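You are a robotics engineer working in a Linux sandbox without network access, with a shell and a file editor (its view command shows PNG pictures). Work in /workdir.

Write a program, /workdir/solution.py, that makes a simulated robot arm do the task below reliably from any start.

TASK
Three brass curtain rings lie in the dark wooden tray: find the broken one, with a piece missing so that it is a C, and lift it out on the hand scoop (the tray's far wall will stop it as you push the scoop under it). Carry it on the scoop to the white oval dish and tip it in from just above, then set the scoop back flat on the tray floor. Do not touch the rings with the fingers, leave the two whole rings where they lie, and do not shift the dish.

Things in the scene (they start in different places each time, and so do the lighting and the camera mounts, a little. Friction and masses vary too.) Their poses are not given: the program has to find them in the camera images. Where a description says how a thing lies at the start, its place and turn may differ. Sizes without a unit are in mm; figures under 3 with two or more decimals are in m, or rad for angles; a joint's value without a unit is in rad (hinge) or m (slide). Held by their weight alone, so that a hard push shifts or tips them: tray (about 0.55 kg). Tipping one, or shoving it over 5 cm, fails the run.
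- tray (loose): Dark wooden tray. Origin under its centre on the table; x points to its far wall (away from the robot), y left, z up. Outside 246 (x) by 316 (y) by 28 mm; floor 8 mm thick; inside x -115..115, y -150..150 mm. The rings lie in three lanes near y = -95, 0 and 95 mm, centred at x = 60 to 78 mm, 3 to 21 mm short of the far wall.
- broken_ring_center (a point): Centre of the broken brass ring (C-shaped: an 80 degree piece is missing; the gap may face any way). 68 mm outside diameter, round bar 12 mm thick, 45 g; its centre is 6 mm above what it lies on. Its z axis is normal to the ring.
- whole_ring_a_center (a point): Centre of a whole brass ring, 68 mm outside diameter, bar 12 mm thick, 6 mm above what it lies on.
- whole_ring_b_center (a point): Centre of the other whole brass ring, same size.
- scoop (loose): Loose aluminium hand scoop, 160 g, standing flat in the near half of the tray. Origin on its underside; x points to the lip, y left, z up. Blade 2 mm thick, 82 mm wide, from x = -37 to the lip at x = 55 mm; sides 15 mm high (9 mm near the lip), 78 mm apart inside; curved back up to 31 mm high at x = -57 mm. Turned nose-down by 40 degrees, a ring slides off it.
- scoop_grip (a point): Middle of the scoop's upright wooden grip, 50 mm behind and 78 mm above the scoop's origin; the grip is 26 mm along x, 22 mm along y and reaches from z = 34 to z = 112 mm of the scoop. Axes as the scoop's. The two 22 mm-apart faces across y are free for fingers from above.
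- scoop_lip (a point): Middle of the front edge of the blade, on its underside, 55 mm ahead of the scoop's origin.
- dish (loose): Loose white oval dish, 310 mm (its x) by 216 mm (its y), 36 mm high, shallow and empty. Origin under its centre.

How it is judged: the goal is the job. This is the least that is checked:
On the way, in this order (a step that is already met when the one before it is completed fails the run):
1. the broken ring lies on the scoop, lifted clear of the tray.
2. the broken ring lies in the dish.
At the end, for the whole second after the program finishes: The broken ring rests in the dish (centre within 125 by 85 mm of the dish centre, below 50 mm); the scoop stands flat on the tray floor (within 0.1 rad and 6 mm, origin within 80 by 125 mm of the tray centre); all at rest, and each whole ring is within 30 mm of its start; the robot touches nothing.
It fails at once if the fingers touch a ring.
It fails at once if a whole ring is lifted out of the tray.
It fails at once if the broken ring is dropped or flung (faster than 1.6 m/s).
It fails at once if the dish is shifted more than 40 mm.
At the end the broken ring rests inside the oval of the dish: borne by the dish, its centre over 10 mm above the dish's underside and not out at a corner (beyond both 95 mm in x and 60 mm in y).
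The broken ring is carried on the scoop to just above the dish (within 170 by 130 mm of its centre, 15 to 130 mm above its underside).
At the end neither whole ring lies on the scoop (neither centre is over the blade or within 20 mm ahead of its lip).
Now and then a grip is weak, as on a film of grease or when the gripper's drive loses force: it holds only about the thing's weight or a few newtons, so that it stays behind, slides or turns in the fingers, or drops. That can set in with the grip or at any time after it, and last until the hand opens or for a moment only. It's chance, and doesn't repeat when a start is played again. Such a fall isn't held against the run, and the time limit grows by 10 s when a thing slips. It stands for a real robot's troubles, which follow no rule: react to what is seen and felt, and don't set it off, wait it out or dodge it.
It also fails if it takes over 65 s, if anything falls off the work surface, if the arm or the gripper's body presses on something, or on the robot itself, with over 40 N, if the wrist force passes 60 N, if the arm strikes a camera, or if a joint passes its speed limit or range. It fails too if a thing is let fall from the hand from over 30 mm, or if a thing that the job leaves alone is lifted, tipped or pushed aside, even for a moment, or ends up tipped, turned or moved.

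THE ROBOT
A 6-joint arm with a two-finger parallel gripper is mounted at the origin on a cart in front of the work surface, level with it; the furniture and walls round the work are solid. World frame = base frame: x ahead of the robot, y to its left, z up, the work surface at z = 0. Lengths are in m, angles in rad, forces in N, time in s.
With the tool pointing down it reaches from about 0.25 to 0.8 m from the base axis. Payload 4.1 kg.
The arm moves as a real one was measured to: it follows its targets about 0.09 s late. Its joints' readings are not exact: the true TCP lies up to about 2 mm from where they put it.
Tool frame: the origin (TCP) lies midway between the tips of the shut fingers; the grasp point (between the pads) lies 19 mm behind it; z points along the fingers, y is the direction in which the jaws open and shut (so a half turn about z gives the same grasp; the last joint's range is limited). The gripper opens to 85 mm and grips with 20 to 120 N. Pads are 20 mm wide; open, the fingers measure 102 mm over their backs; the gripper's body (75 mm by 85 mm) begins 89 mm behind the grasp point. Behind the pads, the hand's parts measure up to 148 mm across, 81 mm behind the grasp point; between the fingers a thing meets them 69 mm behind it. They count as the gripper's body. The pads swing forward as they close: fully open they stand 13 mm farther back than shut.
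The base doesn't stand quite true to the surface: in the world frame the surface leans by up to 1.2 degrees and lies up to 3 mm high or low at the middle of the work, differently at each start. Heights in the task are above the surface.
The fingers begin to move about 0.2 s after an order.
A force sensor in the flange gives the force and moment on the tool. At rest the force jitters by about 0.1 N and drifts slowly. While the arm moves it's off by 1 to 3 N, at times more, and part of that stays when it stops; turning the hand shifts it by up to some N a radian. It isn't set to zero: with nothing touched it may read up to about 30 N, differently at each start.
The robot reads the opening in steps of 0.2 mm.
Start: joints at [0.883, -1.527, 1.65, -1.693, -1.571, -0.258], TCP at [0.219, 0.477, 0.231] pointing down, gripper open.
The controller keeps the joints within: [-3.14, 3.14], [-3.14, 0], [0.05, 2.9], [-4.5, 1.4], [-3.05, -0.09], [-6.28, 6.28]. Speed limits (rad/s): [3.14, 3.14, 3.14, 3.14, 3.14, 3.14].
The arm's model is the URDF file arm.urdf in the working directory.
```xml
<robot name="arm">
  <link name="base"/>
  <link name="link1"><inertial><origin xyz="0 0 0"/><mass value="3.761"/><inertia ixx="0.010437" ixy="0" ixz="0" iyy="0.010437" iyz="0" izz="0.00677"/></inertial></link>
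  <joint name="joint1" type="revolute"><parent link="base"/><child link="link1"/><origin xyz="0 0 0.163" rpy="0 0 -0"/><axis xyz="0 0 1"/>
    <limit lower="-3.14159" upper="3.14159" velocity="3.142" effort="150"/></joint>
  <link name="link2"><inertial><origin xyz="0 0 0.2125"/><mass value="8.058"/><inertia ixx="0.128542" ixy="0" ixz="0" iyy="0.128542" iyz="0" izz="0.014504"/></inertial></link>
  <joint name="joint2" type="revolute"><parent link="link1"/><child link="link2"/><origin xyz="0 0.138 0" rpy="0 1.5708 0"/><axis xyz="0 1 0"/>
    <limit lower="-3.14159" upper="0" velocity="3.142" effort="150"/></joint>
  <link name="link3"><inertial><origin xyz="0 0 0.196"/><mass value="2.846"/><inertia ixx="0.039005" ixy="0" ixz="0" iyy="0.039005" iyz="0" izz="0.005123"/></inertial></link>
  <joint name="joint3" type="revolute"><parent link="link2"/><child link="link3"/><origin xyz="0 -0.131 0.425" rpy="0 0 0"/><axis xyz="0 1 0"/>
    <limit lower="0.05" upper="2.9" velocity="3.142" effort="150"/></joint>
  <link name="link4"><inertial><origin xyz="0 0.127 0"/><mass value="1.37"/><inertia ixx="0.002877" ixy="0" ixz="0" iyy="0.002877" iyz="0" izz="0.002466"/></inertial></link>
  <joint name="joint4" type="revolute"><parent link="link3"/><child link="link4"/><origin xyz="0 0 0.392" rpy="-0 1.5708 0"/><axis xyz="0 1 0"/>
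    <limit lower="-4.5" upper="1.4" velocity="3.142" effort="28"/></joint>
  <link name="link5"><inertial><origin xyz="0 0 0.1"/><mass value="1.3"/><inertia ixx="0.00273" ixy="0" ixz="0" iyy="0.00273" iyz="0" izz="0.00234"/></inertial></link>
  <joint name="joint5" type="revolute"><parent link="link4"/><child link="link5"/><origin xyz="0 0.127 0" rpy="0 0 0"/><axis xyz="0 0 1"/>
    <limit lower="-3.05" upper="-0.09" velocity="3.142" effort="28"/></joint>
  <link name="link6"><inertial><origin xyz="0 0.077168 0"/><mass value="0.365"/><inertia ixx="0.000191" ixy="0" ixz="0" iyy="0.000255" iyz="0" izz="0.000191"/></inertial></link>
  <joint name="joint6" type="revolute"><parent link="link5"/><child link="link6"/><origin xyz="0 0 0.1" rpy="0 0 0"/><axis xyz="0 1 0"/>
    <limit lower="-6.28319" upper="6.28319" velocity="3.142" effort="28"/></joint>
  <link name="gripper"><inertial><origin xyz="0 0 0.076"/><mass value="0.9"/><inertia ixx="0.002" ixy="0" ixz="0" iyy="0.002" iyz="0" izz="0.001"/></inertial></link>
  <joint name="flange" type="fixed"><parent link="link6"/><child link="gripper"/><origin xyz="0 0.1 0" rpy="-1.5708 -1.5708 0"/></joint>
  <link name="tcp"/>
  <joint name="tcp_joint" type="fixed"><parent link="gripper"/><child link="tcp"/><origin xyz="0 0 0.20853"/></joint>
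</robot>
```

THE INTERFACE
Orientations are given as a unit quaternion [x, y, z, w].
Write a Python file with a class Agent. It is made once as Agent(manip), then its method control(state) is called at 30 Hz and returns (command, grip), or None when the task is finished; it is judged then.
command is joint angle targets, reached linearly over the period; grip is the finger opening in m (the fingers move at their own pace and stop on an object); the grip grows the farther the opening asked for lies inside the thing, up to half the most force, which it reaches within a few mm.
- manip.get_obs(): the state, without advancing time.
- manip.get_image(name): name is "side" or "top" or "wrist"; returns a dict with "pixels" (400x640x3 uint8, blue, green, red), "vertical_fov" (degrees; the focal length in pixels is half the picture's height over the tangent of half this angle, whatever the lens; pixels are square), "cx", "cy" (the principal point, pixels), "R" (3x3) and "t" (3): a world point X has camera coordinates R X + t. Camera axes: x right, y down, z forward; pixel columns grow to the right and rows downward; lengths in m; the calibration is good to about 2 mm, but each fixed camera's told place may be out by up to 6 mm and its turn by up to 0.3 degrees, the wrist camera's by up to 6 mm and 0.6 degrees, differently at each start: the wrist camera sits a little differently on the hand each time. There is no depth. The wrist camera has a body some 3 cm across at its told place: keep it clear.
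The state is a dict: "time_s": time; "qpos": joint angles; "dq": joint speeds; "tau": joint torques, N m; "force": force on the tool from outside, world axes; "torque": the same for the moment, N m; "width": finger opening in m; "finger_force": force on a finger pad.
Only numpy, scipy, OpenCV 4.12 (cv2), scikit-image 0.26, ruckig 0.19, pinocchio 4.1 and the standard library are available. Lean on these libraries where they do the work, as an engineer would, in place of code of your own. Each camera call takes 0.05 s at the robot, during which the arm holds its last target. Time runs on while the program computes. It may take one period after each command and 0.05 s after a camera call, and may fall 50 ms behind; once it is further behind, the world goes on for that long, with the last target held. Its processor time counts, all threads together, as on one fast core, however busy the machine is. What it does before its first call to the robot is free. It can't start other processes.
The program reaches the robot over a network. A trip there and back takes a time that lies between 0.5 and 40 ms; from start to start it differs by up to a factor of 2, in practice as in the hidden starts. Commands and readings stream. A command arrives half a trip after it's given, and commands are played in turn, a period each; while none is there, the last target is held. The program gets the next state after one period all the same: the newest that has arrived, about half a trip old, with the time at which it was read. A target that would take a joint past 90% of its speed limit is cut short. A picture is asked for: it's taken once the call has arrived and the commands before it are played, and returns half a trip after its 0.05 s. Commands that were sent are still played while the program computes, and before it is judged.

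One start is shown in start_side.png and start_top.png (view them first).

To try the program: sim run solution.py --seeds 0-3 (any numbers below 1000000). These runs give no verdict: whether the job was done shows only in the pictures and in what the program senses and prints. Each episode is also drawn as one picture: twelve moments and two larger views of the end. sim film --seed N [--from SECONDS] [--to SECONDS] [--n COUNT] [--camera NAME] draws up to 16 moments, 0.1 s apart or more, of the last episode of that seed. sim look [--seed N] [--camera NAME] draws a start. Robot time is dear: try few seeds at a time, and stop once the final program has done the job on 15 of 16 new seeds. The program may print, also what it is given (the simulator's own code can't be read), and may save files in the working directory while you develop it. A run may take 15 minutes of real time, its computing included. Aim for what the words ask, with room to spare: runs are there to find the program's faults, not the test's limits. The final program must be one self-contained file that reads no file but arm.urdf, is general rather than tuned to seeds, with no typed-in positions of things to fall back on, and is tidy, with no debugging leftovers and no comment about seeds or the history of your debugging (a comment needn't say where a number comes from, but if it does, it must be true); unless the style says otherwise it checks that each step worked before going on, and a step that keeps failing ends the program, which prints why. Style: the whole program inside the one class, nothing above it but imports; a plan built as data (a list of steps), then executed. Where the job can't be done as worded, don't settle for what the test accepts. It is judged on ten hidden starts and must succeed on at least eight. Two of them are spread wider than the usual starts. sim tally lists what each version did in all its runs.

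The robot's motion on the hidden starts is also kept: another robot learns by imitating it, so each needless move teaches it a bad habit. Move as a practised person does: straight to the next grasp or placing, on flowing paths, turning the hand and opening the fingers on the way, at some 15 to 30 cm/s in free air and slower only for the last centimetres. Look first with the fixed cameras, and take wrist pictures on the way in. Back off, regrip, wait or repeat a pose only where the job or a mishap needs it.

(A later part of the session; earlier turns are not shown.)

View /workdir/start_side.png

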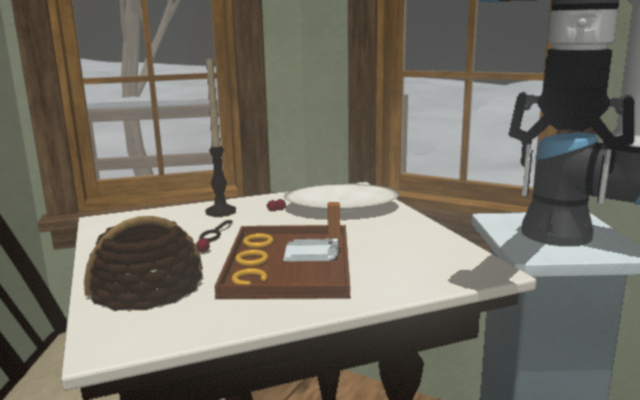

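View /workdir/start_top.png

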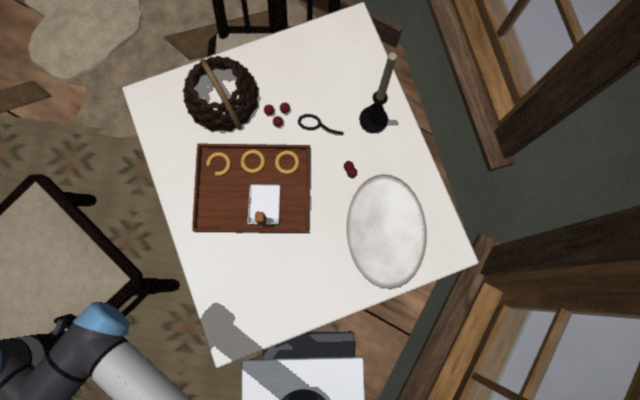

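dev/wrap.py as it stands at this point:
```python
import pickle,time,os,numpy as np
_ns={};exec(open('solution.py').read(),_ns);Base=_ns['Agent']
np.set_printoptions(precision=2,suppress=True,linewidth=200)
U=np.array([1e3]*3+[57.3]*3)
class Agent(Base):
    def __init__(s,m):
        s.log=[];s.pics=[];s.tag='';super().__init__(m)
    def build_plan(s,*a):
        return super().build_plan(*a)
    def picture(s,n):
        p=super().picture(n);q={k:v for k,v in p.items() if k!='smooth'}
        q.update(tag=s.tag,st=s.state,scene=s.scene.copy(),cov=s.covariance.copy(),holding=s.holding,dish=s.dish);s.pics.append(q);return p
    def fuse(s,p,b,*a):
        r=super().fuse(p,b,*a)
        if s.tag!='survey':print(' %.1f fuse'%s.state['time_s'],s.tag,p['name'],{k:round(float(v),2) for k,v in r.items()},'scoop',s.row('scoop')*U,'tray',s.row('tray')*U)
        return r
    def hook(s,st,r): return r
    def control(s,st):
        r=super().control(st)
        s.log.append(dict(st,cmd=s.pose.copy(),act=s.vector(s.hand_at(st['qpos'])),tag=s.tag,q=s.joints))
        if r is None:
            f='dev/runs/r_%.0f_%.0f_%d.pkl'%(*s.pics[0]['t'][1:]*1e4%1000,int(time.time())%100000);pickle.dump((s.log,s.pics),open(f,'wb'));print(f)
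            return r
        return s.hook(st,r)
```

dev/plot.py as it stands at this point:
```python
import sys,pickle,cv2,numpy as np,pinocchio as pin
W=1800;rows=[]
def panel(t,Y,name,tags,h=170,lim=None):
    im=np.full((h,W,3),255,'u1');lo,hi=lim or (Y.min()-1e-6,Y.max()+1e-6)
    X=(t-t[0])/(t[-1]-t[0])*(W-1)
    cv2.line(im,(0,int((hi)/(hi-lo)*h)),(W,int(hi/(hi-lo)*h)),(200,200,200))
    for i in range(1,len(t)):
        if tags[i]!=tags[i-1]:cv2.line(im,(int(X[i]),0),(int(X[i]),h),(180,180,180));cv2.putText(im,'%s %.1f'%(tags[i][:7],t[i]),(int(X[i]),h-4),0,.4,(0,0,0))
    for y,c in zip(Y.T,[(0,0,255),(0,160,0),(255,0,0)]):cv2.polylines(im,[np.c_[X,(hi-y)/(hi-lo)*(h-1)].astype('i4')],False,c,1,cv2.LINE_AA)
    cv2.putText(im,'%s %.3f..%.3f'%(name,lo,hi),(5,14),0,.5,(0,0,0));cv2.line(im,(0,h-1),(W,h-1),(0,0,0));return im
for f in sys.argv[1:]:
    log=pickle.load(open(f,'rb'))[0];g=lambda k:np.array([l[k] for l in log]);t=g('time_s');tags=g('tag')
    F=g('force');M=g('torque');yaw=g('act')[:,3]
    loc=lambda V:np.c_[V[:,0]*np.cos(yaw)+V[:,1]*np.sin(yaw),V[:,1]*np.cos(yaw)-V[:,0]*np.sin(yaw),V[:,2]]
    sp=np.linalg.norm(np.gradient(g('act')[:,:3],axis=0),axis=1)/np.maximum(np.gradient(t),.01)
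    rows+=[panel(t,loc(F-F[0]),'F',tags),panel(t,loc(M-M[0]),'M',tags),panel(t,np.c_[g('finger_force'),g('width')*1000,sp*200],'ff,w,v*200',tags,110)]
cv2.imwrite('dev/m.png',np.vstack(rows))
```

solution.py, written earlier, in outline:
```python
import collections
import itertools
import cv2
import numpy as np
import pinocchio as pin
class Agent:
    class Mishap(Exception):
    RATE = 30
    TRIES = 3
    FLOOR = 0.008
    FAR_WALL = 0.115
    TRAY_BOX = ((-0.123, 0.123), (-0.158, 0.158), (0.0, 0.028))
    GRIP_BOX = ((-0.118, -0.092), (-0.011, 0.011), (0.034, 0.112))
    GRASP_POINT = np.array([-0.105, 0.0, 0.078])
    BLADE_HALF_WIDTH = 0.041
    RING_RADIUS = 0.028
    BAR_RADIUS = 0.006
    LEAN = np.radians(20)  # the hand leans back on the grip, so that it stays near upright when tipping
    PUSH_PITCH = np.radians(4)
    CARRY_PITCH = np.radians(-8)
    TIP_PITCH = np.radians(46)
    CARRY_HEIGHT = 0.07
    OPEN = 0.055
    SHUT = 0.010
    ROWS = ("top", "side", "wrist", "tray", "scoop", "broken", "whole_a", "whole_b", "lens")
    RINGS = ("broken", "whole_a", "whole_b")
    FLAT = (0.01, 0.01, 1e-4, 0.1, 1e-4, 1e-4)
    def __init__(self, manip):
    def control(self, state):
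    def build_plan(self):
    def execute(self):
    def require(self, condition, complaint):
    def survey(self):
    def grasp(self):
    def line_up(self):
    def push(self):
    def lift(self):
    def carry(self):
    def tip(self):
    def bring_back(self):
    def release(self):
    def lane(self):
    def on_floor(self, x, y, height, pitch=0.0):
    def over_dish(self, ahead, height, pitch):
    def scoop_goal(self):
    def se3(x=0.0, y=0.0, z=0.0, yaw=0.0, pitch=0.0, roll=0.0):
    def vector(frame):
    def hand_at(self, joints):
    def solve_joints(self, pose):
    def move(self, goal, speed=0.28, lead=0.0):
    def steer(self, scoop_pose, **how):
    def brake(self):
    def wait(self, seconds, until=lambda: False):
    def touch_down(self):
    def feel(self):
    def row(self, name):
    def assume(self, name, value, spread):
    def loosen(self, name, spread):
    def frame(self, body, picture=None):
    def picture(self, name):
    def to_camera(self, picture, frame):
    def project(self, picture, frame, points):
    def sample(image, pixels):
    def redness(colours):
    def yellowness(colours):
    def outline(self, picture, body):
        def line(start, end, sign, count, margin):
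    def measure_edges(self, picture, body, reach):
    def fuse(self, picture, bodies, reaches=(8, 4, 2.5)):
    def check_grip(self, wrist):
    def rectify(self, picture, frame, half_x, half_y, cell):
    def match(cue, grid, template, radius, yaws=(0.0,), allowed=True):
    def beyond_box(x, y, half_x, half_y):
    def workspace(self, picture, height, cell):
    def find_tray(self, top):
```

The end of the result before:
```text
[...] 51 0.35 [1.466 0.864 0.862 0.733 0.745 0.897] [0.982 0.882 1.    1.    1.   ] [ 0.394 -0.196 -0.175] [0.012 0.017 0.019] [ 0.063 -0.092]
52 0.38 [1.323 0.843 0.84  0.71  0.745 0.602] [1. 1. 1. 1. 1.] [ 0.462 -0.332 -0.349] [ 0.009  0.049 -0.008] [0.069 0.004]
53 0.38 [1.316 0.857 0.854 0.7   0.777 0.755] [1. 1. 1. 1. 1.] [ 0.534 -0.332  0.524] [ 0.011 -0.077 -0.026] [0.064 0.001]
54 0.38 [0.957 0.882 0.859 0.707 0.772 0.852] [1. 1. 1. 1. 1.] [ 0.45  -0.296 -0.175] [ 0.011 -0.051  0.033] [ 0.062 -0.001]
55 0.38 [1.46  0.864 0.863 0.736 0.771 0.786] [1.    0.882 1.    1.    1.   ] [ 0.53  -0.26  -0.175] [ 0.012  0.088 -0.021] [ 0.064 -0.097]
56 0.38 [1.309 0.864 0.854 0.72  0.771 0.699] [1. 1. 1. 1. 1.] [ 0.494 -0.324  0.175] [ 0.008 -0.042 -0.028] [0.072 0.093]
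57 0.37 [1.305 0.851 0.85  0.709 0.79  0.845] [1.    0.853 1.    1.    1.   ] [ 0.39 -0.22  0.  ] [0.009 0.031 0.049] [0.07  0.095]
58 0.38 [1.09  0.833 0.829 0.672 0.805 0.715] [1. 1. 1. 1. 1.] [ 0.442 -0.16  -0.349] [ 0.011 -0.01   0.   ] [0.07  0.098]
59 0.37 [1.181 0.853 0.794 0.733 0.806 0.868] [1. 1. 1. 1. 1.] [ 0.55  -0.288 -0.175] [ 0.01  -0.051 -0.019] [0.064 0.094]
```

```bash
cd /workdir; sim run dev/wrap.py --seeds 3-6; python -c "
import cv2,numpy as np
cv2.imwrite('dev/m.png',np.hstack([cv2.resize(cv2.imread(f'dev/top/{i}.png')[120:270,180:350],None,fx=4,fy=4) for i in (41,59)]))"
```

View /workdir/dev/m.png

```text
seed 3: ran (16.21 s, 0.18 s of it while the program computed)
  peaks (forces smoothed over 0.04 s; joint_speed as a share of its limit): {'wrist_N': 42.75, 'joint_speed': 0.48}
  printed:
     2.9 fuse grasp wrist {'tray': 0.93, 'scoop': 0.86, 'broken': 1.0, 'whole_a': 1.0, 'whole_b': 1.0} scoop [ 9.52 30.01  8.05 -5.72  0.   -0.  ] tray [589.49 153.79  -0.84   1.98  -0.93   0.35]
     4.1 fuse grasp wrist {'tray': 0.77, 'scoop': 0.91, 'broken': 1.0, 'whole_a': 1.0, 'whole_b': 1.0} scoop [ 0.07  0.07 -0.1  -0.24  0.15 -0.04] tray [589.94 153.1   -2.63   1.98  -1.16   0.37]
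    grip [-0.8 -0.7 -0.8 -0.9 -0.9 -0.8 -3.  -4.9 -3.8 -0.6 -1.7 -2.9] [1 1 1 1 1 1 1 1 1 1 1 1]
    grip [-0.6 -0.7 -0.7 -0.7 -0.7 -0.7 -3.  -4.9 -3.8 -0.6 -1.5 -2.7] [1 1 1 1 1 1 1 1 1 1 1 1]
    on scoop [0.81 0.01 0.  ]
    grip [-0.9 -0.2  0.3  0.3  0.1  0.2 -6.  -5.1 -3.8 -0.6 -1.7 -2.9] [1 1 1 1 1 1 0 1 1 1 1 1]
    on scoop [0.81 0.01 0.  ]
    grip [-1.1 -1.1 -1.2 -1.1 -1.1 -1.2 -3.2 -5.  -3.8 -0.6 -1.2 -2.5] [1 1 1 1 1 1 1 1 1 1 1 1]
    on scoop [0.78 0.01 0.  ]
    on scoop [ 0.05  0.03 -0.01]
    in dish [0.47 0.02 0.02]
    grip [-0.8 -0.8 -0.9 -0.9 -0.8 -0.8 -3.2 -1.2 -2.9 -0.6 -1.4 -3. ] [1 1 1 1 1 1 1 1 1 1 1 1]
    bring_back: bumped into something
    dev/runs/r_360_183_19662.pkl
seed 4: ran (14.92 s, 0.18 s of it while the program computed)
  peaks (forces smoothed over 0.04 s; joint_speed as a share of its limit): {'wrist_N': 16.06, 'joint_speed': 0.43}
  printed:
     3.1 fuse grasp wrist {'tray': 0.95, 'scoop': 0.93, 'broken': 1.0, 'whole_a': 1.0, 'whole_b': 1.0} scoop [ 10.16 -25.84   8.06  -4.48   0.     0.  ] tray [556.11 105.53  -2.46  -5.18   0.91  -0.11]
     4.3 fuse grasp wrist {'tray': 0.82, 'scoop': 0.91, 'broken': 1.0, 'whole_a': 1.0, 'whole_b': 1.0} scoop [ 0.17 -0.02  0.09 -0.1   0.13 -0.07] tray [556.69 105.73  -4.95  -5.03   0.65  -0.1 ]
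    grip [-0.1 -0.1 -0.  -0.1 -0.1 -0.2 -4.4 -4.1 -3.6 -3.7 -4.  -4.6] [1 1 1 1 1 1 1 1 1 1 1 1]
    grip [ 0.3  0.   0.  -0.1 -0.3 -0.1 -4.4 -4.  -3.7 -3.9 -4.3 -2.5] [1 1 1 1 1 1 1 1 1 1 1 1]
    on scoop [0.83 0.02 0.  ]
    grip [-0.8 -0.8 -0.8 -0.8 -0.8 -0.9 -2.1 -4.3 -3.5 -3.8 -4.2 -2.3] [1 1 1 1 1 1 1 1 1 1 1 1]
    on scoop [0.84 0.02 0.  ]
    grip [-1.  -1.  -0.8 -0.9 -1.  -1.  -4.5 -4.2 -3.9 -3.8 -4.  -4.3] [1 1 1 1 1 1 1 1 1 1 1 1]
    on scoop [0.83 0.02 0.  ]
    on scoop [ 0.08  0.03 -0.  ]
    in dish [ 0.62  0.01 -0.01]
    grip [-0.6 -0.4 -0.4 -0.6 -0.3 -0.6 -1.9 -3.5 -2.9 -0.5 -1.6 -2.4] [1 1 1 1 1 1 1 1 1 1 1 1]
    bring_back: bumped into something
    dev/runs/r_620_18_19659.pkl
seed 5: ran (16.9 s, 0.2 s of it while the program computed)
  peaks (forces smoothed over 0.04 s; joint_speed as a share of its limit): {'wrist_N': 5.48, 'joint_speed': 0.38}
  printed:
     3.0 fuse grasp wrist {'tray': 0.93, 'scoop': 0.93, 'broken': 1.0, 'whole_a': 1.0, 'whole_b': 1.0} scoop [ 9.21 32.95  8.05  1.45 -0.   -0.  ] tray [592.52 127.44  -1.82  -4.91   0.1    1.09]
     4.2 fuse grasp wrist {'tray': 0.7, 'scoop': 0.89, 'broken': 1.0, 'whole_a': 1.0, 'whole_b': 1.0} scoop [-0.06 -0.02 -0.02 -0.04  0.09 -0.12] tray [592.73 127.72  -3.12  -4.84  -0.1    1.1 ]
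    grip [-1.  -0.9 -0.9 -0.9 -0.9 -1.  -1.2 -3.8 -2.8 -2.9 -3.5 -4.1] [1 1 1 1 1 1 1 1 1 1 1 1]
    grip [-1.  -0.9 -0.9 -0.9 -0.9 -0.9 -1.5 -4.3 -3.2 -2.9 -3.6 -4.3] [1 1 1 1 1 1 1 1 1 1 1 1]
    on scoop [ 0.8   0.01 -0.  ]
    grip [-0.9 -0.7 -1.  -1.1 -1.1 -1.2 -1.8 -4.3 -3.2 -3.  -3.6 -1.6] [1 1 1 1 1 1 1 1 1 1 1 1]
    on scoop [ 0.81  0.02 -0.  ]
    grip [-1.1 -1.  -0.9 -0.9 -1.  -1.2 -1.8 -4.3 -3.  -2.8 -3.4 -4. ] [1 1 1 1 1 1 1 1 1 1 1 1]
    on scoop [ 0.84  0.01 -0.  ]
    on scoop [0.03 0.03 0.  ]
    in dish [0.74 0.   0.  ]
    grip [-1.  -1.  -1.  -1.  -1.  -1.  -1.6 -1.7 -2.   0.8 -0.9 -2. ] [1 1 1 1 1 1 1 1 1 1 1 1]
    grip [-1.1 -1.  -1.  -0.9 -0.9 -1.2 -1.8 -4.3 -3.1 -2.8 -3.5 -4.1] [1 1 1 1 1 1 1 1 1 1 1 1]
     15.5 fuse release wrist {'tray': 0.95, 'scoop': 0.81} scoop [ 13.54 -60.61   8.01  -0.13  -0.    -0.  ] tray [592.65 127.78  -2.95  -4.85  -0.08   1.07]
    in dish [0.72 0.01 0.  ]
    Done: the broken ring is in the dish and the scoop is back in the tray.
    dev/runs/r_470_242_19666.pkl
seed 6: ran (17.04 s, 0.17 s of it while the program computed)
  peaks (forces smoothed over 0.04 s; joint_speed as a share of its limit): {'wrist_N': 6.64, 'joint_speed': 0.44}
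  printed:
     2.9 fuse grasp wrist {'tray': 0.95, 'scoop': 0.86, 'broken': 1.0, 'whole_a': 1.0, 'whole_b': 1.0} scoop [ 8.47 64.83  8.02  1.82  0.   -0.  ] tray [563.94  96.8    0.41  -2.67   0.56   0.36]
     4.1 fuse grasp wrist {'tray': 0.75, 'scoop': 0.93, 'broken': 1.0, 'whole_a': 0.97, 'whole_b': 1.0} scoop [-0.02  0.05 -0.13 -0.12  0.15 -0.04] tray [564.28  95.99  -1.02  -2.69   0.44   0.37]
    grip [-0.8 -0.8 -0.9 -0.9 -0.9 -0.9 -2.4 -4.5 -3.8 -4.3 -2.  -2.6] [1 1 1 1 1 1 1 1 1 1 1 1]
    grip [-1.  -1.  -1.1 -1.  -1.1 -1.1 -2.5 -4.4 -0.  -4.3 -2.  -2.6] [1 1 1 1 1 1 1 1 1 1 1 1]
    on scoop [0.81 0.01 0.  ]
    grip [-1.3 -1.2 -1.3 -1.3 -1.3 -1.3 -2.5 -4.4 -3.8 -4.4 -2.1 -2.5] [1 1 1 1 1 1 1 1 1 1 1 1]
    on scoop [0.81 0.01 0.  ]
    grip [-1.  -1.3 -1.3 -1.3 -1.4 -1.3 -2.3 -4.3 -3.8 -4.3 -2.  -2.5] [1 1 1 1 1 1 1 1 1 1 1 1]
    on scoop [0.82 0.01 0.  ]
    on scoop [0.04 0.03 0.  ]
    in dish [ 0.74  0.01 -0.  ]
    grip [-0.8 -0.8 -0.8 -0.8 -0.8 -0.8 -2.3  0.3  0.4 -1.1 -2.1 -2.3] [1 1 1 1 1 1 1 1 1 1 1 1]
    grip [-1.2 -1.2 -1.2 -1.3 -1.3 -1.3 -2.5 -4.4 -3.8 -4.3 -2.1 -2.5] [1 1 1 1 1 1 1 1 1 1 1 1]
     15.6 fuse release wrist {'tray': 0.95, 'scoop': 0.86} scoop [ 13.06 -60.07   8.01   0.02  -0.    -0.  ] tray [564.3   96.05  -0.82  -2.7    0.42   0.33]
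    in dish [ 0.73  0.02 -0.01]
    Done: the broken ring is in the dish and the scoop is back in the tray.
    dev/runs/r_334_425_19667.pkl
seed 3 drawn, picture: /workdir/pics/film_9_3.png
seed 4 drawn, picture: /workdir/pics/film_9_4.png
seed 5 drawn, picture: /workdir/pics/film_9_5.png
seed 6 drawn, picture: /workdir/pics/film_9_6.png
4 run
```

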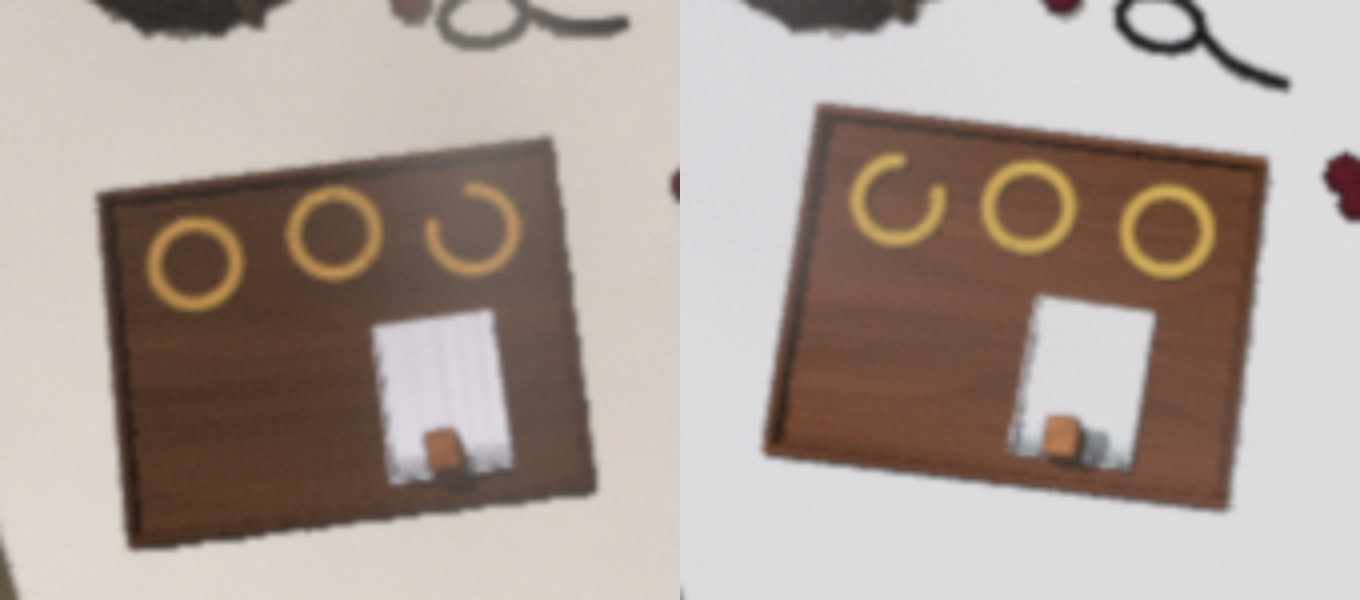

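```bash
cd /workdir; cat > dev/tail.py <<'E'
import pickle,sys,numpy as np
sys.path.insert(0,'.')
from solution import Agent as A
np.set_printoptions(precision=1,suppress=True,linewidth=200)
log,pics=pickle.load(open(sys.argv[1],'rb'));t0,t1=map(float,sys.argv[2:4]);T=A.se3(*pics[-1]['scene'][3]);U=np.array([1e3]*3+[57.3]*3)
f0=None
for l in log:
    if t0<=l['time_s']<=t1:
        if f0 is None:f0=l
        print(l['tag'],'%.2f'%l['time_s'],A.vector(T.actInv(A.se3(*l['act'])))*U,'cmdz %.1f'%(T.actInv(A.se3(*l['cmd'])).translation[2]*1e3),l['force']-f0['force'],(l['torque']-f0['torque'])*10,'%.1f %.1f'%(l['width']*1e3,l['finger_force']))
E
python dev/tail.py dev/runs/r_360_183* 15.3 16.3; python dev/tail.py dev/runs/r_620_18_* 14.1 14.8; python dev/plot.py dev/runs/r_360_183* dev/runs/r_620_18_* dev/runs/r_470*
```

View /workdir/dev/m.png

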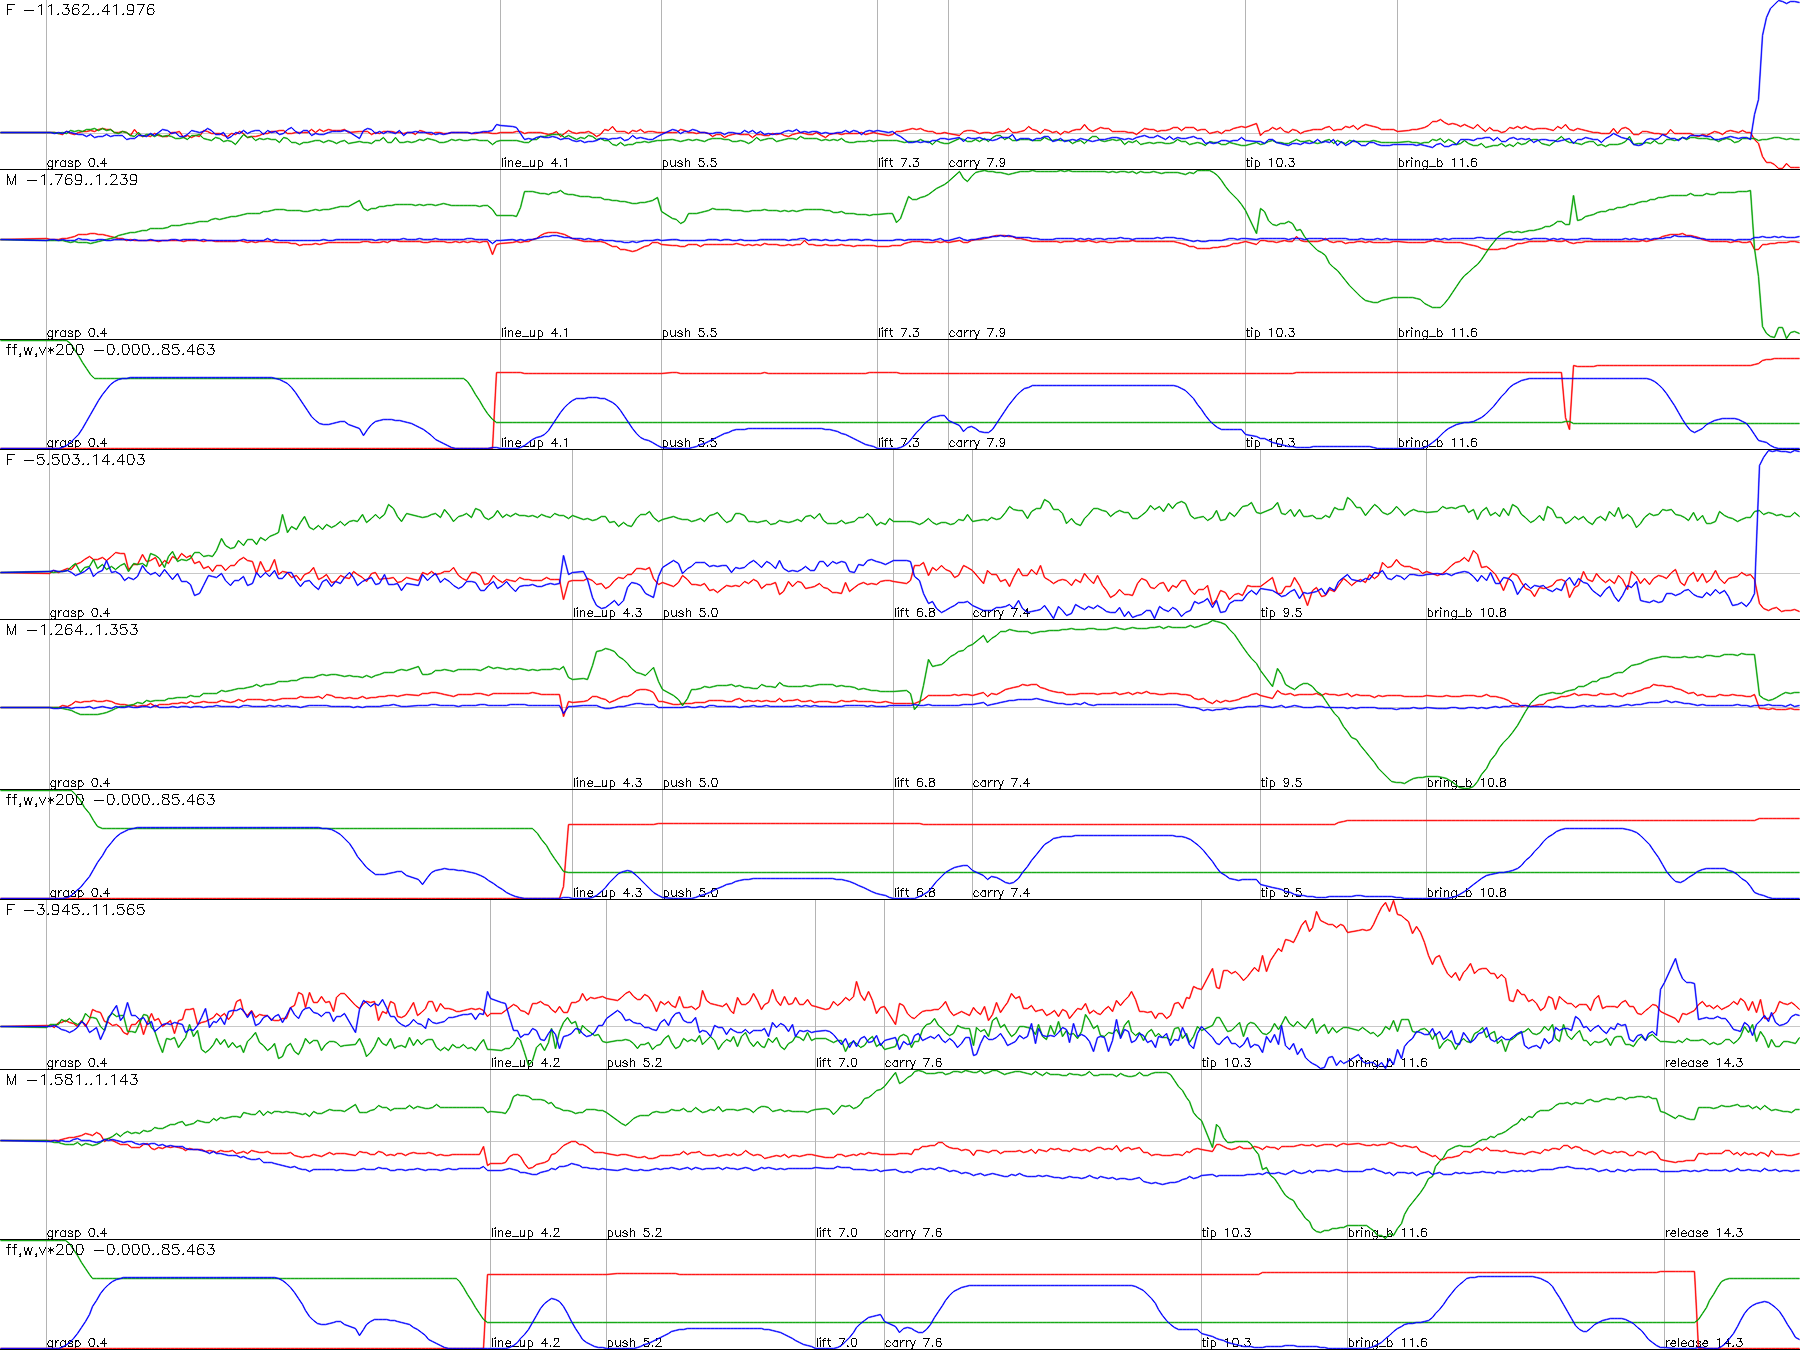

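```bash
cd /workdir; python dev/tail.py dev/runs/r_360_183* 12.8 13.3;python dev/tail.py dev/runs/r_360_183* 14.3 14.9; python dev/tail.py dev/runs/r_620_18_* 13.0 13.6; python dev/tail.py dev/runs/r_470* 3.8 5.7; sim film --seed 3 --from 12.8 --to 15 --n 8 --camera side;sim film --seed 3 --from 12.8 --to 15 --n 8 --camera wrist
```

```text
bring_back 12.80 [ -58.2 -358.4   73.   -24.4   14.9   -0.6] cmdz 72.8 [0. 0. 0.] [0. 0. 0.] 20.5 60.0
bring_back 12.83 [ -56.  -349.3   72.9  -23.7   14.4   -0.6] cmdz 72.7 [-0.5 -0.2 -0.4] [ 0.2  0.  -0.2] 20.5 60.0
bring_back 12.87 [ -53.8 -340.4   72.8  -22.9   14.    -0.6] cmdz 72.6 [-0.3  0.7 -0.5] [ 0.3  0.3 -0. ] 20.5 60.0
bring_back 12.90 [ -51.7 -331.4   72.7  -22.2   13.5   -0.6] cmdz 72.5 [ 1.1  1.2 -0.6] [ 0.2  0.8 -0. ] 20.5 59.9
bring_back 12.93 [ -49.5 -322.3   72.6  -21.4   13.1   -0.5] cmdz 72.4 [ 0.9  2.3 -0.5] [0.3 0.8 0. ] 20.5 59.8
bring_back 12.97 [ -47.4 -313.4   72.5  -20.7   12.6   -0.5] cmdz 72.3 [ 1.8  0.7 -0. ] [ 0.2  0.4 -0.1] 21.3 24.4
bring_back 13.00 [ -45.2 -304.4   72.4  -19.9   12.2   -0.5] cmdz 72.2 [0.  0.7 0.3] [-0.1  0.4 -0. ] 21.5 15.5
bring_back 13.03 [ -43.  -295.4   72.4  -19.2   11.7   -0.5] cmdz 72.2 [-0.1  0.7 -1.4] [ 1.2  5.5 -0. ] 20.1 65.5
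bring_back 13.07 [ -41.  -286.3   72.2  -18.5   11.3   -0.5] cmdz 72.1 [0.3 0.4 0. ] [ 0.   1.1 -0.1] 20.1 64.9
bring_back 13.10 [ -38.8 -277.4   72.1  -17.7   10.8   -0.4] cmdz 72.0 [-0.1  0.2 -0.1] [0.1 1.3 0. ] 20.1 65.0
bring_back 13.13 [ -36.6 -268.4   72.   -17.    10.4   -0.4] cmdz 71.9 [0.1 0.9 0.5] [0.2 1.8 0. ] 20.1 65.0
bring_back 13.17 [ -34.5 -259.4   71.9  -16.2    9.9   -0.4] cmdz 71.8 [-0.3  1.2  0.1] [0.2 2.  0.1] 20.1 65.1
bring_back 13.20 [ -32.3 -250.4   71.8  -15.5    9.5   -0.4] cmdz 71.7 [-0.4  1.3 -0.1] [ 0.2  2.2 -0.1] 20.1 65.1
bring_back 13.23 [ -30.2 -241.4   71.7  -14.7    9.    -0.4] cmdz 71.6 [-0.8 -0.1 -0.2] [ 0.2  2.5 -0.1] 20.1 65.1
bring_back 13.27 [ -28.  -232.4   71.7  -14.     8.6   -0.3] cmdz 71.5 [-1.1  0.3 -1. ] [ 0.2  2.7 -0. ] 20.1 65.1
bring_back 13.30 [ -25.8 -223.4   71.6  -13.2    8.1   -0.3] cmdz 71.4 [-1.  -0.2  0.2] [ 0.1  2.8 -0.1] 20.1 65.1
bring_back 14.30 [ 13.1 -60.   40.4   0.2  -0.1   0. ] cmdz 26.3 [0. 0. 0.] [0. 0. 0.] 20.1 65.1
bring_back 14.33 [ 13.1 -60.   36.4   0.2  -0.1   0. ] cmdz 22.6 [ 0.3 -0.3  0.4] [-0. -0.  0.] 20.1 65.1
bring_back 14.37 [ 13.1 -60.   32.4   0.2  -0.1   0. ] cmdz 19.3 [ 0.  -1.1  0. ] [ 0.1  0.1 -0. ] 20.1 65.1
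bring_back 14.40 [ 13.1 -60.   28.5   0.2  -0.1   0. ] cmdz 16.5 [-0.4 -0.8 -0.4] [0.1 0.2 0. ] 20.1 65.1
bring_back 14.43 [ 13.  -60.   24.8   0.2  -0.1   0. ] cmdz 14.2 [ 0.2  0.2 -0.2] [-0.   0.2  0.1] 20.1 65.1
bring_back 14.47 [ 13.  -60.1  21.3   0.2  -0.1   0. ] cmdz 12.5 [-0.4  0.1 -0.1] [-0.   0.3  0.1] 20.1 65.1
bring_back 14.50 [ 12.9 -60.   18.2   0.2  -0.1   0.1] cmdz 11.3 [-0.5 -0.1 -0.8] [0.  0.3 0. ] 20.1 65.1
bring_back 14.53 [ 13.1 -60.1  15.9   0.2  -0.1   0. ] cmdz 10.6 [-2.8  0.   7.2] [ -1.  -10.    0.4] 20.1 66.2
bring_back 14.57 [ 13.7 -60.1  14.5   0.2  -0.2   0. ] cmdz 10.3 [-3.7 -0.7 11.8] [ -0.8 -15.    0.5] 20.1 67.0
bring_back 14.60 [ 14.8 -60.2  14.3   0.3  -0.4   0. ] cmdz 10.1 [-7.9 -0.4 32.2] [  0.5 -23.9   0.6] 20.1 69.3
bring_back 14.63 [ 15.8 -60.3  14.6   0.3  -0.6  -0. ] cmdz 10.1 [-9.7 -0.7 37.8] [  0.5 -25.1   0.4] 20.1 70.1
bring_back 14.67 [ 16.3 -60.4  14.8   0.3  -0.7  -0. ] cmdz 10.0 [-9.9 -0.2 40.6] [  0.7 -25.7   0.4] 20.1 70.4
bring_back 14.70 [ 16.6 -60.4  14.8   0.3  -0.7  -0. ] cmdz 9.9 [-10.7  -0.   42. ] [  0.6 -25.7   0.6] 20.1 70.6
bring_back 14.73 [ 16.8 -60.4  14.9   0.3  -0.7  -0. ] cmdz 9.9 [-11.7  -0.1  43.3] [  0.8 -24.1   0.5] 20.1 70.8
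bring_back 14.77 [ 16.9 -60.4  14.9   0.3  -0.8  -0. ] cmdz 9.9 [-12.   -0.4  42.9] [  0.8 -24.1   0.5] 20.1 70.7
bring_back 14.80 [ 16.9 -60.4  14.9   0.3  -0.8  -0. ] cmdz 9.9 [-10.4  -0.5  42.3] [  0.9 -26.1   0.5] 20.1 70.6
bring_back 14.83 [ 17.  -60.4  15.    0.3  -0.8  -0.1] cmdz 9.9 [-11.6  -0.5  42.9] [  1.  -25.    0.4] 20.1 70.7
bring_back 14.87 [ 17.  -60.4  14.9   0.3  -0.8  -0.1] cmdz 9.9 [-11.4  -0.7  42.8] [  1.1 -24.8   0.4] 20.1 70.7
bring_back 14.90 [ 17.  -60.4  15.    0.3  -0.8  -0.1] cmdz 9.9 [-11.3  -0.6  42.5] [  0.9 -25.    0.5] 20.1 70.7
bring_back 13.02 [ 15.8 -60.   35.3   0.1  -0.1   0.1] cmdz 22.4 [0. 0. 0.] [0. 0. 0.] 20.7 61.2
bring_back 13.05 [ 15.8 -60.   31.3   0.1  -0.1   0.1] cmdz 19.1 [-0.5 -0.5  0.3] [-0.1  0.2  0.1] 20.7 61.2
bring_back 13.08 [ 15.8 -60.   27.4   0.1  -0.1   0.1] cmdz 16.3 [ 0.  -0.7 -0.4] [-0.2  0.3  0. ] 20.7 61.2
bring_back 13.12 [ 15.7 -60.   23.7   0.1  -0.1   0.1] cmdz 14.0 [ 0.1 -0.9 -1.4] [-0.   0.3  0. ] 20.7 61.2
bring_back 13.15 [ 15.7 -60.   20.4   0.1  -0.1   0.1] cmdz 12.3 [ 0.2 -1.3 -1.2] [-0.1  0.2  0.1] 20.7 61.2
bring_back 13.18 [ 15.6 -60.   17.4   0.1  -0.1   0.1] cmdz 11.1 [ 0.7 -1.  -1.1] [-0.1  0.5 -0. ] 20.7 61.2
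bring_back 13.22 [ 15.6 -60.   14.9   0.1  -0.1   0.1] cmdz 10.4 [ 0.4 -0.7 -1.4] [-0.3  0.2 -0. ] 20.7 61.2
bring_back 13.25 [ 15.5 -60.   12.9   0.1  -0.1   0.1] cmdz 10.1 [ 0.4 -0.8 -1. ] [-0.3  0.2 -0.1] 20.7 61.2
bring_back 13.28 [ 15.5 -60.   11.5   0.1  -0.1   0.1] cmdz 9.9 [-0.1 -0.   0. ] [0.  0.3 0.1] 20.7 61.3
bring_back 13.32 [ 16.1 -60.   11.2   0.1  -0.1   0.1] cmdz 9.9 [-2.8  0.3 15.1] [-2.6 -5.9 -0. ] 20.7 63.1
bring_back 13.35 [ 16.6 -60.1  11.3   0.1  -0.2   0. ] cmdz 9.9 [-3.5 -0.1 16.1] [-2.7 -6.3 -0. ] 20.7 63.2
bring_back 13.38 [ 16.9 -60.1  11.4   0.1  -0.3   0. ] cmdz 9.9 [-3.7  0.2 16.8] [-2.9 -6.6  0.1] 20.7 63.4
bring_back 13.42 [ 17.  -60.1  11.4   0.1  -0.3   0. ] cmdz 9.9 [-3.5  0.1 16.7] [-2.6 -6.4  0. ] 20.7 63.4
bring_back 13.45 [ 17.1 -60.1  11.5   0.1  -0.3   0. ] cmdz 9.9 [-3.4 -0.2 16.9] [-2.8 -6.1  0. ] 20.7 63.4
bring_back 13.48 [ 17.1 -60.1  11.5   0.1  -0.3   0. ] cmdz 9.9 [-3.8 -0.  16.7] [-2.8 -5.7 -0.1] 20.7 63.4
bring_back 13.52 [ 17.1 -60.1  11.5   0.1  -0.3   0. ] cmdz 9.9 [-3.7 -0.3 16.8] [-2.9 -5.4 -0.1] 20.7 63.4
bring_back 13.55 [ 17.1 -60.1  11.5   0.1  -0.3   0. ] cmdz 9.9 [-3.8 -0.2 16.6] [-2.7 -5.6  0.1] 20.7 63.4
bring_back 13.58 [ 17.1 -60.1  11.5   0.1  -0.3   0. ] cmdz 9.9 [-3.7  0.1 16.8] [-2.8 -5.4 -0.1] 20.7 63.4
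grasp 3.83 [ 9.1 32.6  9.4  1.4  0.2  0. ] cmdz 9.2 [0. 0. 0.] [0. 0. 0.] 55.0 0.0
grasp 3.86 [ 9.1 32.6  9.2  1.4  0.2  0. ] cmdz 9.2 [ 0.  -0.2  0.4] [ 0.  -0.   0.1] 55.0 0.0
grasp 3.89 [ 9.1 32.6  9.2  1.4  0.2  0. ] cmdz 9.2 [-0.1  0.3  0.4] [ 0.1 -0.   0. ] 55.0 0.0
grasp 3.92 [ 9.1 32.6  9.1  1.4  0.2  0. ] cmdz 9.2 [-0.2  0.   0.5] [ 0.1 -0.  -0.1] 55.0 0.0
grasp 3.96 [ 9.2 32.6  9.1  1.4  0.2  0. ] cmdz 9.2 [-0.2  0.   0.6] [ 0.1 -0.   0.2] 52.6 0.0
grasp 3.99 [ 9.2 32.6  9.2  1.4  0.2  0. ] cmdz 9.2 [-0.2  0.2  0.7] [ 0.2 -0.1  0.1] 47.9 0.0
grasp 4.03 [ 9.2 32.6  9.2  1.4  0.2  0. ] cmdz 9.2 [-0.1 -0.1  0.6] [ 0.1 -0.1  0.1] 42.8 0.0
grasp 4.06 [ 9.2 32.6  9.2  1.4  0.2  0. ] cmdz 9.2 [0.  0.  0.7] [ 0.1 -0.   0.1] 37.8 0.0
grasp 4.09 [ 9.2 32.6  9.2  1.4  0.2  0. ] cmdz 9.2 [-0.1 -0.3  0.2] [ 0.1 -0.   0.1] 32.9 0.0
grasp 4.12 [ 9.2 32.6  9.2  1.4  0.2  0. ] cmdz 9.2 [0.  0.3 0.7] [ 0.1 -0.1  0.1] 27.8 0.0
grasp 4.16 [ 9.2 32.6  9.2  1.4  0.2  0. ] cmdz 9.2 [-0.1  0.7  0.7] [ 1.4 -0.2  0.5] 22.9 0.1
grasp 4.19 [ 9.3 32.6  9.4  1.4  0.2  0. ] cmdz 9.2 [-0.7 -0.1  2.7] [-1.6 -0.8 -0.2] 20.7 58.6
line_up 4.22 [ 9.3 32.6  9.4  1.4  0.2  0. ] cmdz 9.3 [-0.5 -0.2  2.1] [-1.3 -0.6 -0.2] 20.7 58.6
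line_up 4.32 [ 9.3 32.6  9.4  1.4  0.2  0. ] cmdz 9.8 [-0.5 -0.3  1.7] [-1.4 -0.7 -0.3] 20.7 58.6
line_up 4.35 [ 9.3 32.6  9.4  1.4  0.2  0. ] cmdz 10.9 [-0.1 -0.1  1.6] [-1.3 -1.  -0.1] 20.7 58.5
line_up 4.38 [ 9.2 32.6  9.4  1.4  0.2  0. ] cmdz 12.4 [ 0.1 -0.1  0.4] [-0.3 -0.1  0.1] 20.7 58.6
line_up 4.42 [ 9.1 32.6  9.6  1.4  0.2  0. ] cmdz 13.9 [ 0.4  0.3 -0.8] [ 0.2  1.7 -0.1] 20.7 58.6
line_up 4.45 [ 8.9 32.7 10.2  1.4  0.2  0. ] cmdz 15.4 [ 0.2  0.9 -0.8] [ 0.2  1.9 -0.2] 20.7 58.6
line_up 4.48 [ 8.9 33.  11.3  1.4  0.3  0. ] cmdz 16.4 [-0.1  0.6 -1.5] [-0.1  1.9 -0.5] 20.7 58.6
line_up 4.52 [ 9.  33.9 12.6  1.3  0.3  0. ] cmdz 16.8 [-0.3 -0.5 -1.2] [-1.2  1.9 -0.5] 20.7 58.6
line_up 4.55 [ 9.3 35.6 13.9  1.3  0.4  0. ] cmdz 16.8 [-0.7 -1.6 -1.2] [-2.1  1.8 -0.7] 20.7 58.6
line_up 4.58 [ 9.7 38.4 15.   1.2  0.6  0. ] cmdz 16.7 [ 0.4 -1.2 -0.6] [-1.8  1.4 -0.9] 20.7 58.6
line_up 4.62 [10.2 42.1 15.9  1.1  0.8  0. ] cmdz 16.6 [ 0.5  0.  -0.8] [-1.3  1.4 -0.8] 20.7 58.6
line_up 4.65 [10.8 46.9 16.3  1.1  1.   0.1] cmdz 16.5 [ 0.7  0.3 -1.7] [-1.2  1.3 -0.4] 20.7 58.6
line_up 4.68 [11.5 52.6 16.5  0.9  1.3  0.1] cmdz 16.3 [ 0.3 -0.3 -1.7] [-1.   1.1 -0.4] 20.7 58.6
line_up 4.72 [12.3 58.8 16.5  0.8  1.7  0.1] cmdz 16.2 [ 0.3  0.4 -1.1] [-0.7  0.7 -0.2] 20.7 58.6
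line_up 4.75 [13.  65.3 16.4  0.7  2.   0.1] cmdz 16.0 [ 0.   1.7 -0.7] [0.3 0.8 0.1] 20.7 58.6
line_up 4.78 [13.8 71.8 16.3  0.6  2.4  0.1] cmdz 15.5 [-0.4 -0.1 -1.2] [ 0.4 -0.1 -0. ] 20.7 58.6
line_up 4.82 [14.6 78.2 16.2  0.5  2.7  0.1] cmdz 14.7 [ 0.2  1.5 -2.4] [ 1.  -0.2  0.4] 20.7 58.6
line_up 4.85 [15.3 84.1 16.1  0.4  3.   0.1] cmdz 13.5 [-0.2  2.3 -1.3] [ 1.6 -0.7  0.5] 20.7 58.6
line_up 4.88 [15.9 89.2 15.7  0.3  3.3  0.1] cmdz 12.3 [-0.1  2.8 -1.2] [ 2.  -0.7  0.7] 20.7 58.6
line_up 4.92 [16.4 93.3 15.1  0.2  3.5  0.2] cmdz 11.2 [ 0.7  2.1 -1.1] [ 2.2 -0.8  0.9] 20.7 58.6
line_up 4.95 [16.7 96.2 14.2  0.2  3.6  0.2] cmdz 10.4 [ 0.7  2.3 -0.6] [ 2.2 -1.2  0.7] 20.7 58.6
line_up 4.98 [16.9 98.2 13.1  0.1  3.8  0.2] cmdz 10.0 [ 0.8  1.2 -0.7] [ 1.7 -1.   0.7] 20.7 58.6
line_up 5.02 [17.  99.2 11.9  0.1  3.8  0.2] cmdz 9.9 [ 1.5  1.9 -1.1] [ 1.8 -1.   0.3] 20.7 58.6
line_up 5.05 [16.9 99.8 11.   0.1  3.9  0.2] cmdz 9.7 [ 0.8  1.6 -1.3] [ 1.5 -0.5  0.2] 20.7 58.6
line_up 5.08 [16.8 99.9 10.3  0.1  3.9  0.1] cmdz 9.5 [ 1.   1.3 -1.2] [ 1.  -0.4  0.1] 20.7 58.6
line_up 5.12 [ 16.8 100.    9.8   0.1   3.9   0.1] cmdz 9.3 [ 1.   0.9 -1. ] [ 0.6 -0.4  0.1] 20.7 58.6
line_up 5.15 [ 16.8 100.    9.6   0.1   3.9   0.1] cmdz 9.1 [ 1.1  1.1 -0.3] [ 0.6 -0.6  0. ] 20.7 58.6
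line_up 5.18 [ 16.9 100.    9.4   0.1   3.9   0.1] cmdz 8.9 [ 1.1  0.5 -0.3] [ 0.5 -0.5  0.1] 20.7 58.6
push 5.22 [ 16.9 100.    9.2   0.1   3.9   0.1] cmdz 9.1 [0.9 0.4 0.3] [ 0.4 -0.9 -0. ] 20.7 58.7
push 5.32 [ 17.  100.    8.9   0.1   3.9   0.1] cmdz 9.1 [0.7 0.5 1. ] [-0.1 -2.2 -0.2] 20.7 58.8
push 5.35 [ 17.  100.    9.    0.1   3.9   0.1] cmdz 9.1 [1.  0.5 0.8] [-0.  -2.5 -0.1] 20.7 58.8
push 5.38 [ 17.1 100.    9.    0.1   3.9   0.1] cmdz 9.1 [1.4 0.6 0.1] [-0.  -2.9  0.1] 20.7 58.8
push 5.42 [ 17.1 100.    9.1   0.    3.9   0.1] cmdz 9.1 [1.5 0.5 0.2] [-0.  -2.5 -0.1] 20.7 58.8
push 5.45 [17.2 99.9  9.1  0.   3.9  0.1] cmdz 9.1 [ 1.1  0.3 -0. ] [-0.3 -1.7 -0.2] 20.7 58.8
push 5.48 [17.3 99.9  9.1  0.   3.9  0.1] cmdz 9.1 [ 0.8 -0.2 -0.2] [-0.4 -1.4 -0.2] 20.7 58.8
push 5.52 [ 17.6 100.    9.1   0.1   3.9   0.2] cmdz 9.1 [ 0.8  0.1 -0.2] [-0.3 -1.3 -0.1] 20.7 58.8
push 5.55 [ 18.1 100.    9.1   0.1   3.9   0.2] cmdz 9.1 [ 1.3  0.2 -0.5] [-0.2 -1.4 -0.2] 20.7 58.8
push 5.58 [ 18.7 100.    9.1   0.1   3.9   0.2] cmdz 9.1 [ 1.1  0.3 -0.5] [-0.5 -1.2 -0.1] 20.7 58.8
push 5.62 [ 19.6 100.    9.1   0.1   3.9   0.1] cmdz 9.1 [ 0.5 -0.2 -0.7] [-0.4 -0.9  0. ] 20.7 58.8
push 5.65 [ 20.7 100.    9.1   0.1   3.9   0.1] cmdz 9.1 [-0.3  0.2 -0.9] [-0.3 -0.7  0.2] 20.7 58.8
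push 5.68 [ 22.2 100.    9.    0.1   3.9   0.1] cmdz 9.1 [ 0.6  0.2 -0. ] [-0.  -0.9  0. ] 20.7 58.8
picture: /workdir/pics/part_0_3.png
picture: /workdir/pics/part_1_3.png
```

View /workdir/pics/part_1_3.png

View /workdir/pics/part_0_3.png

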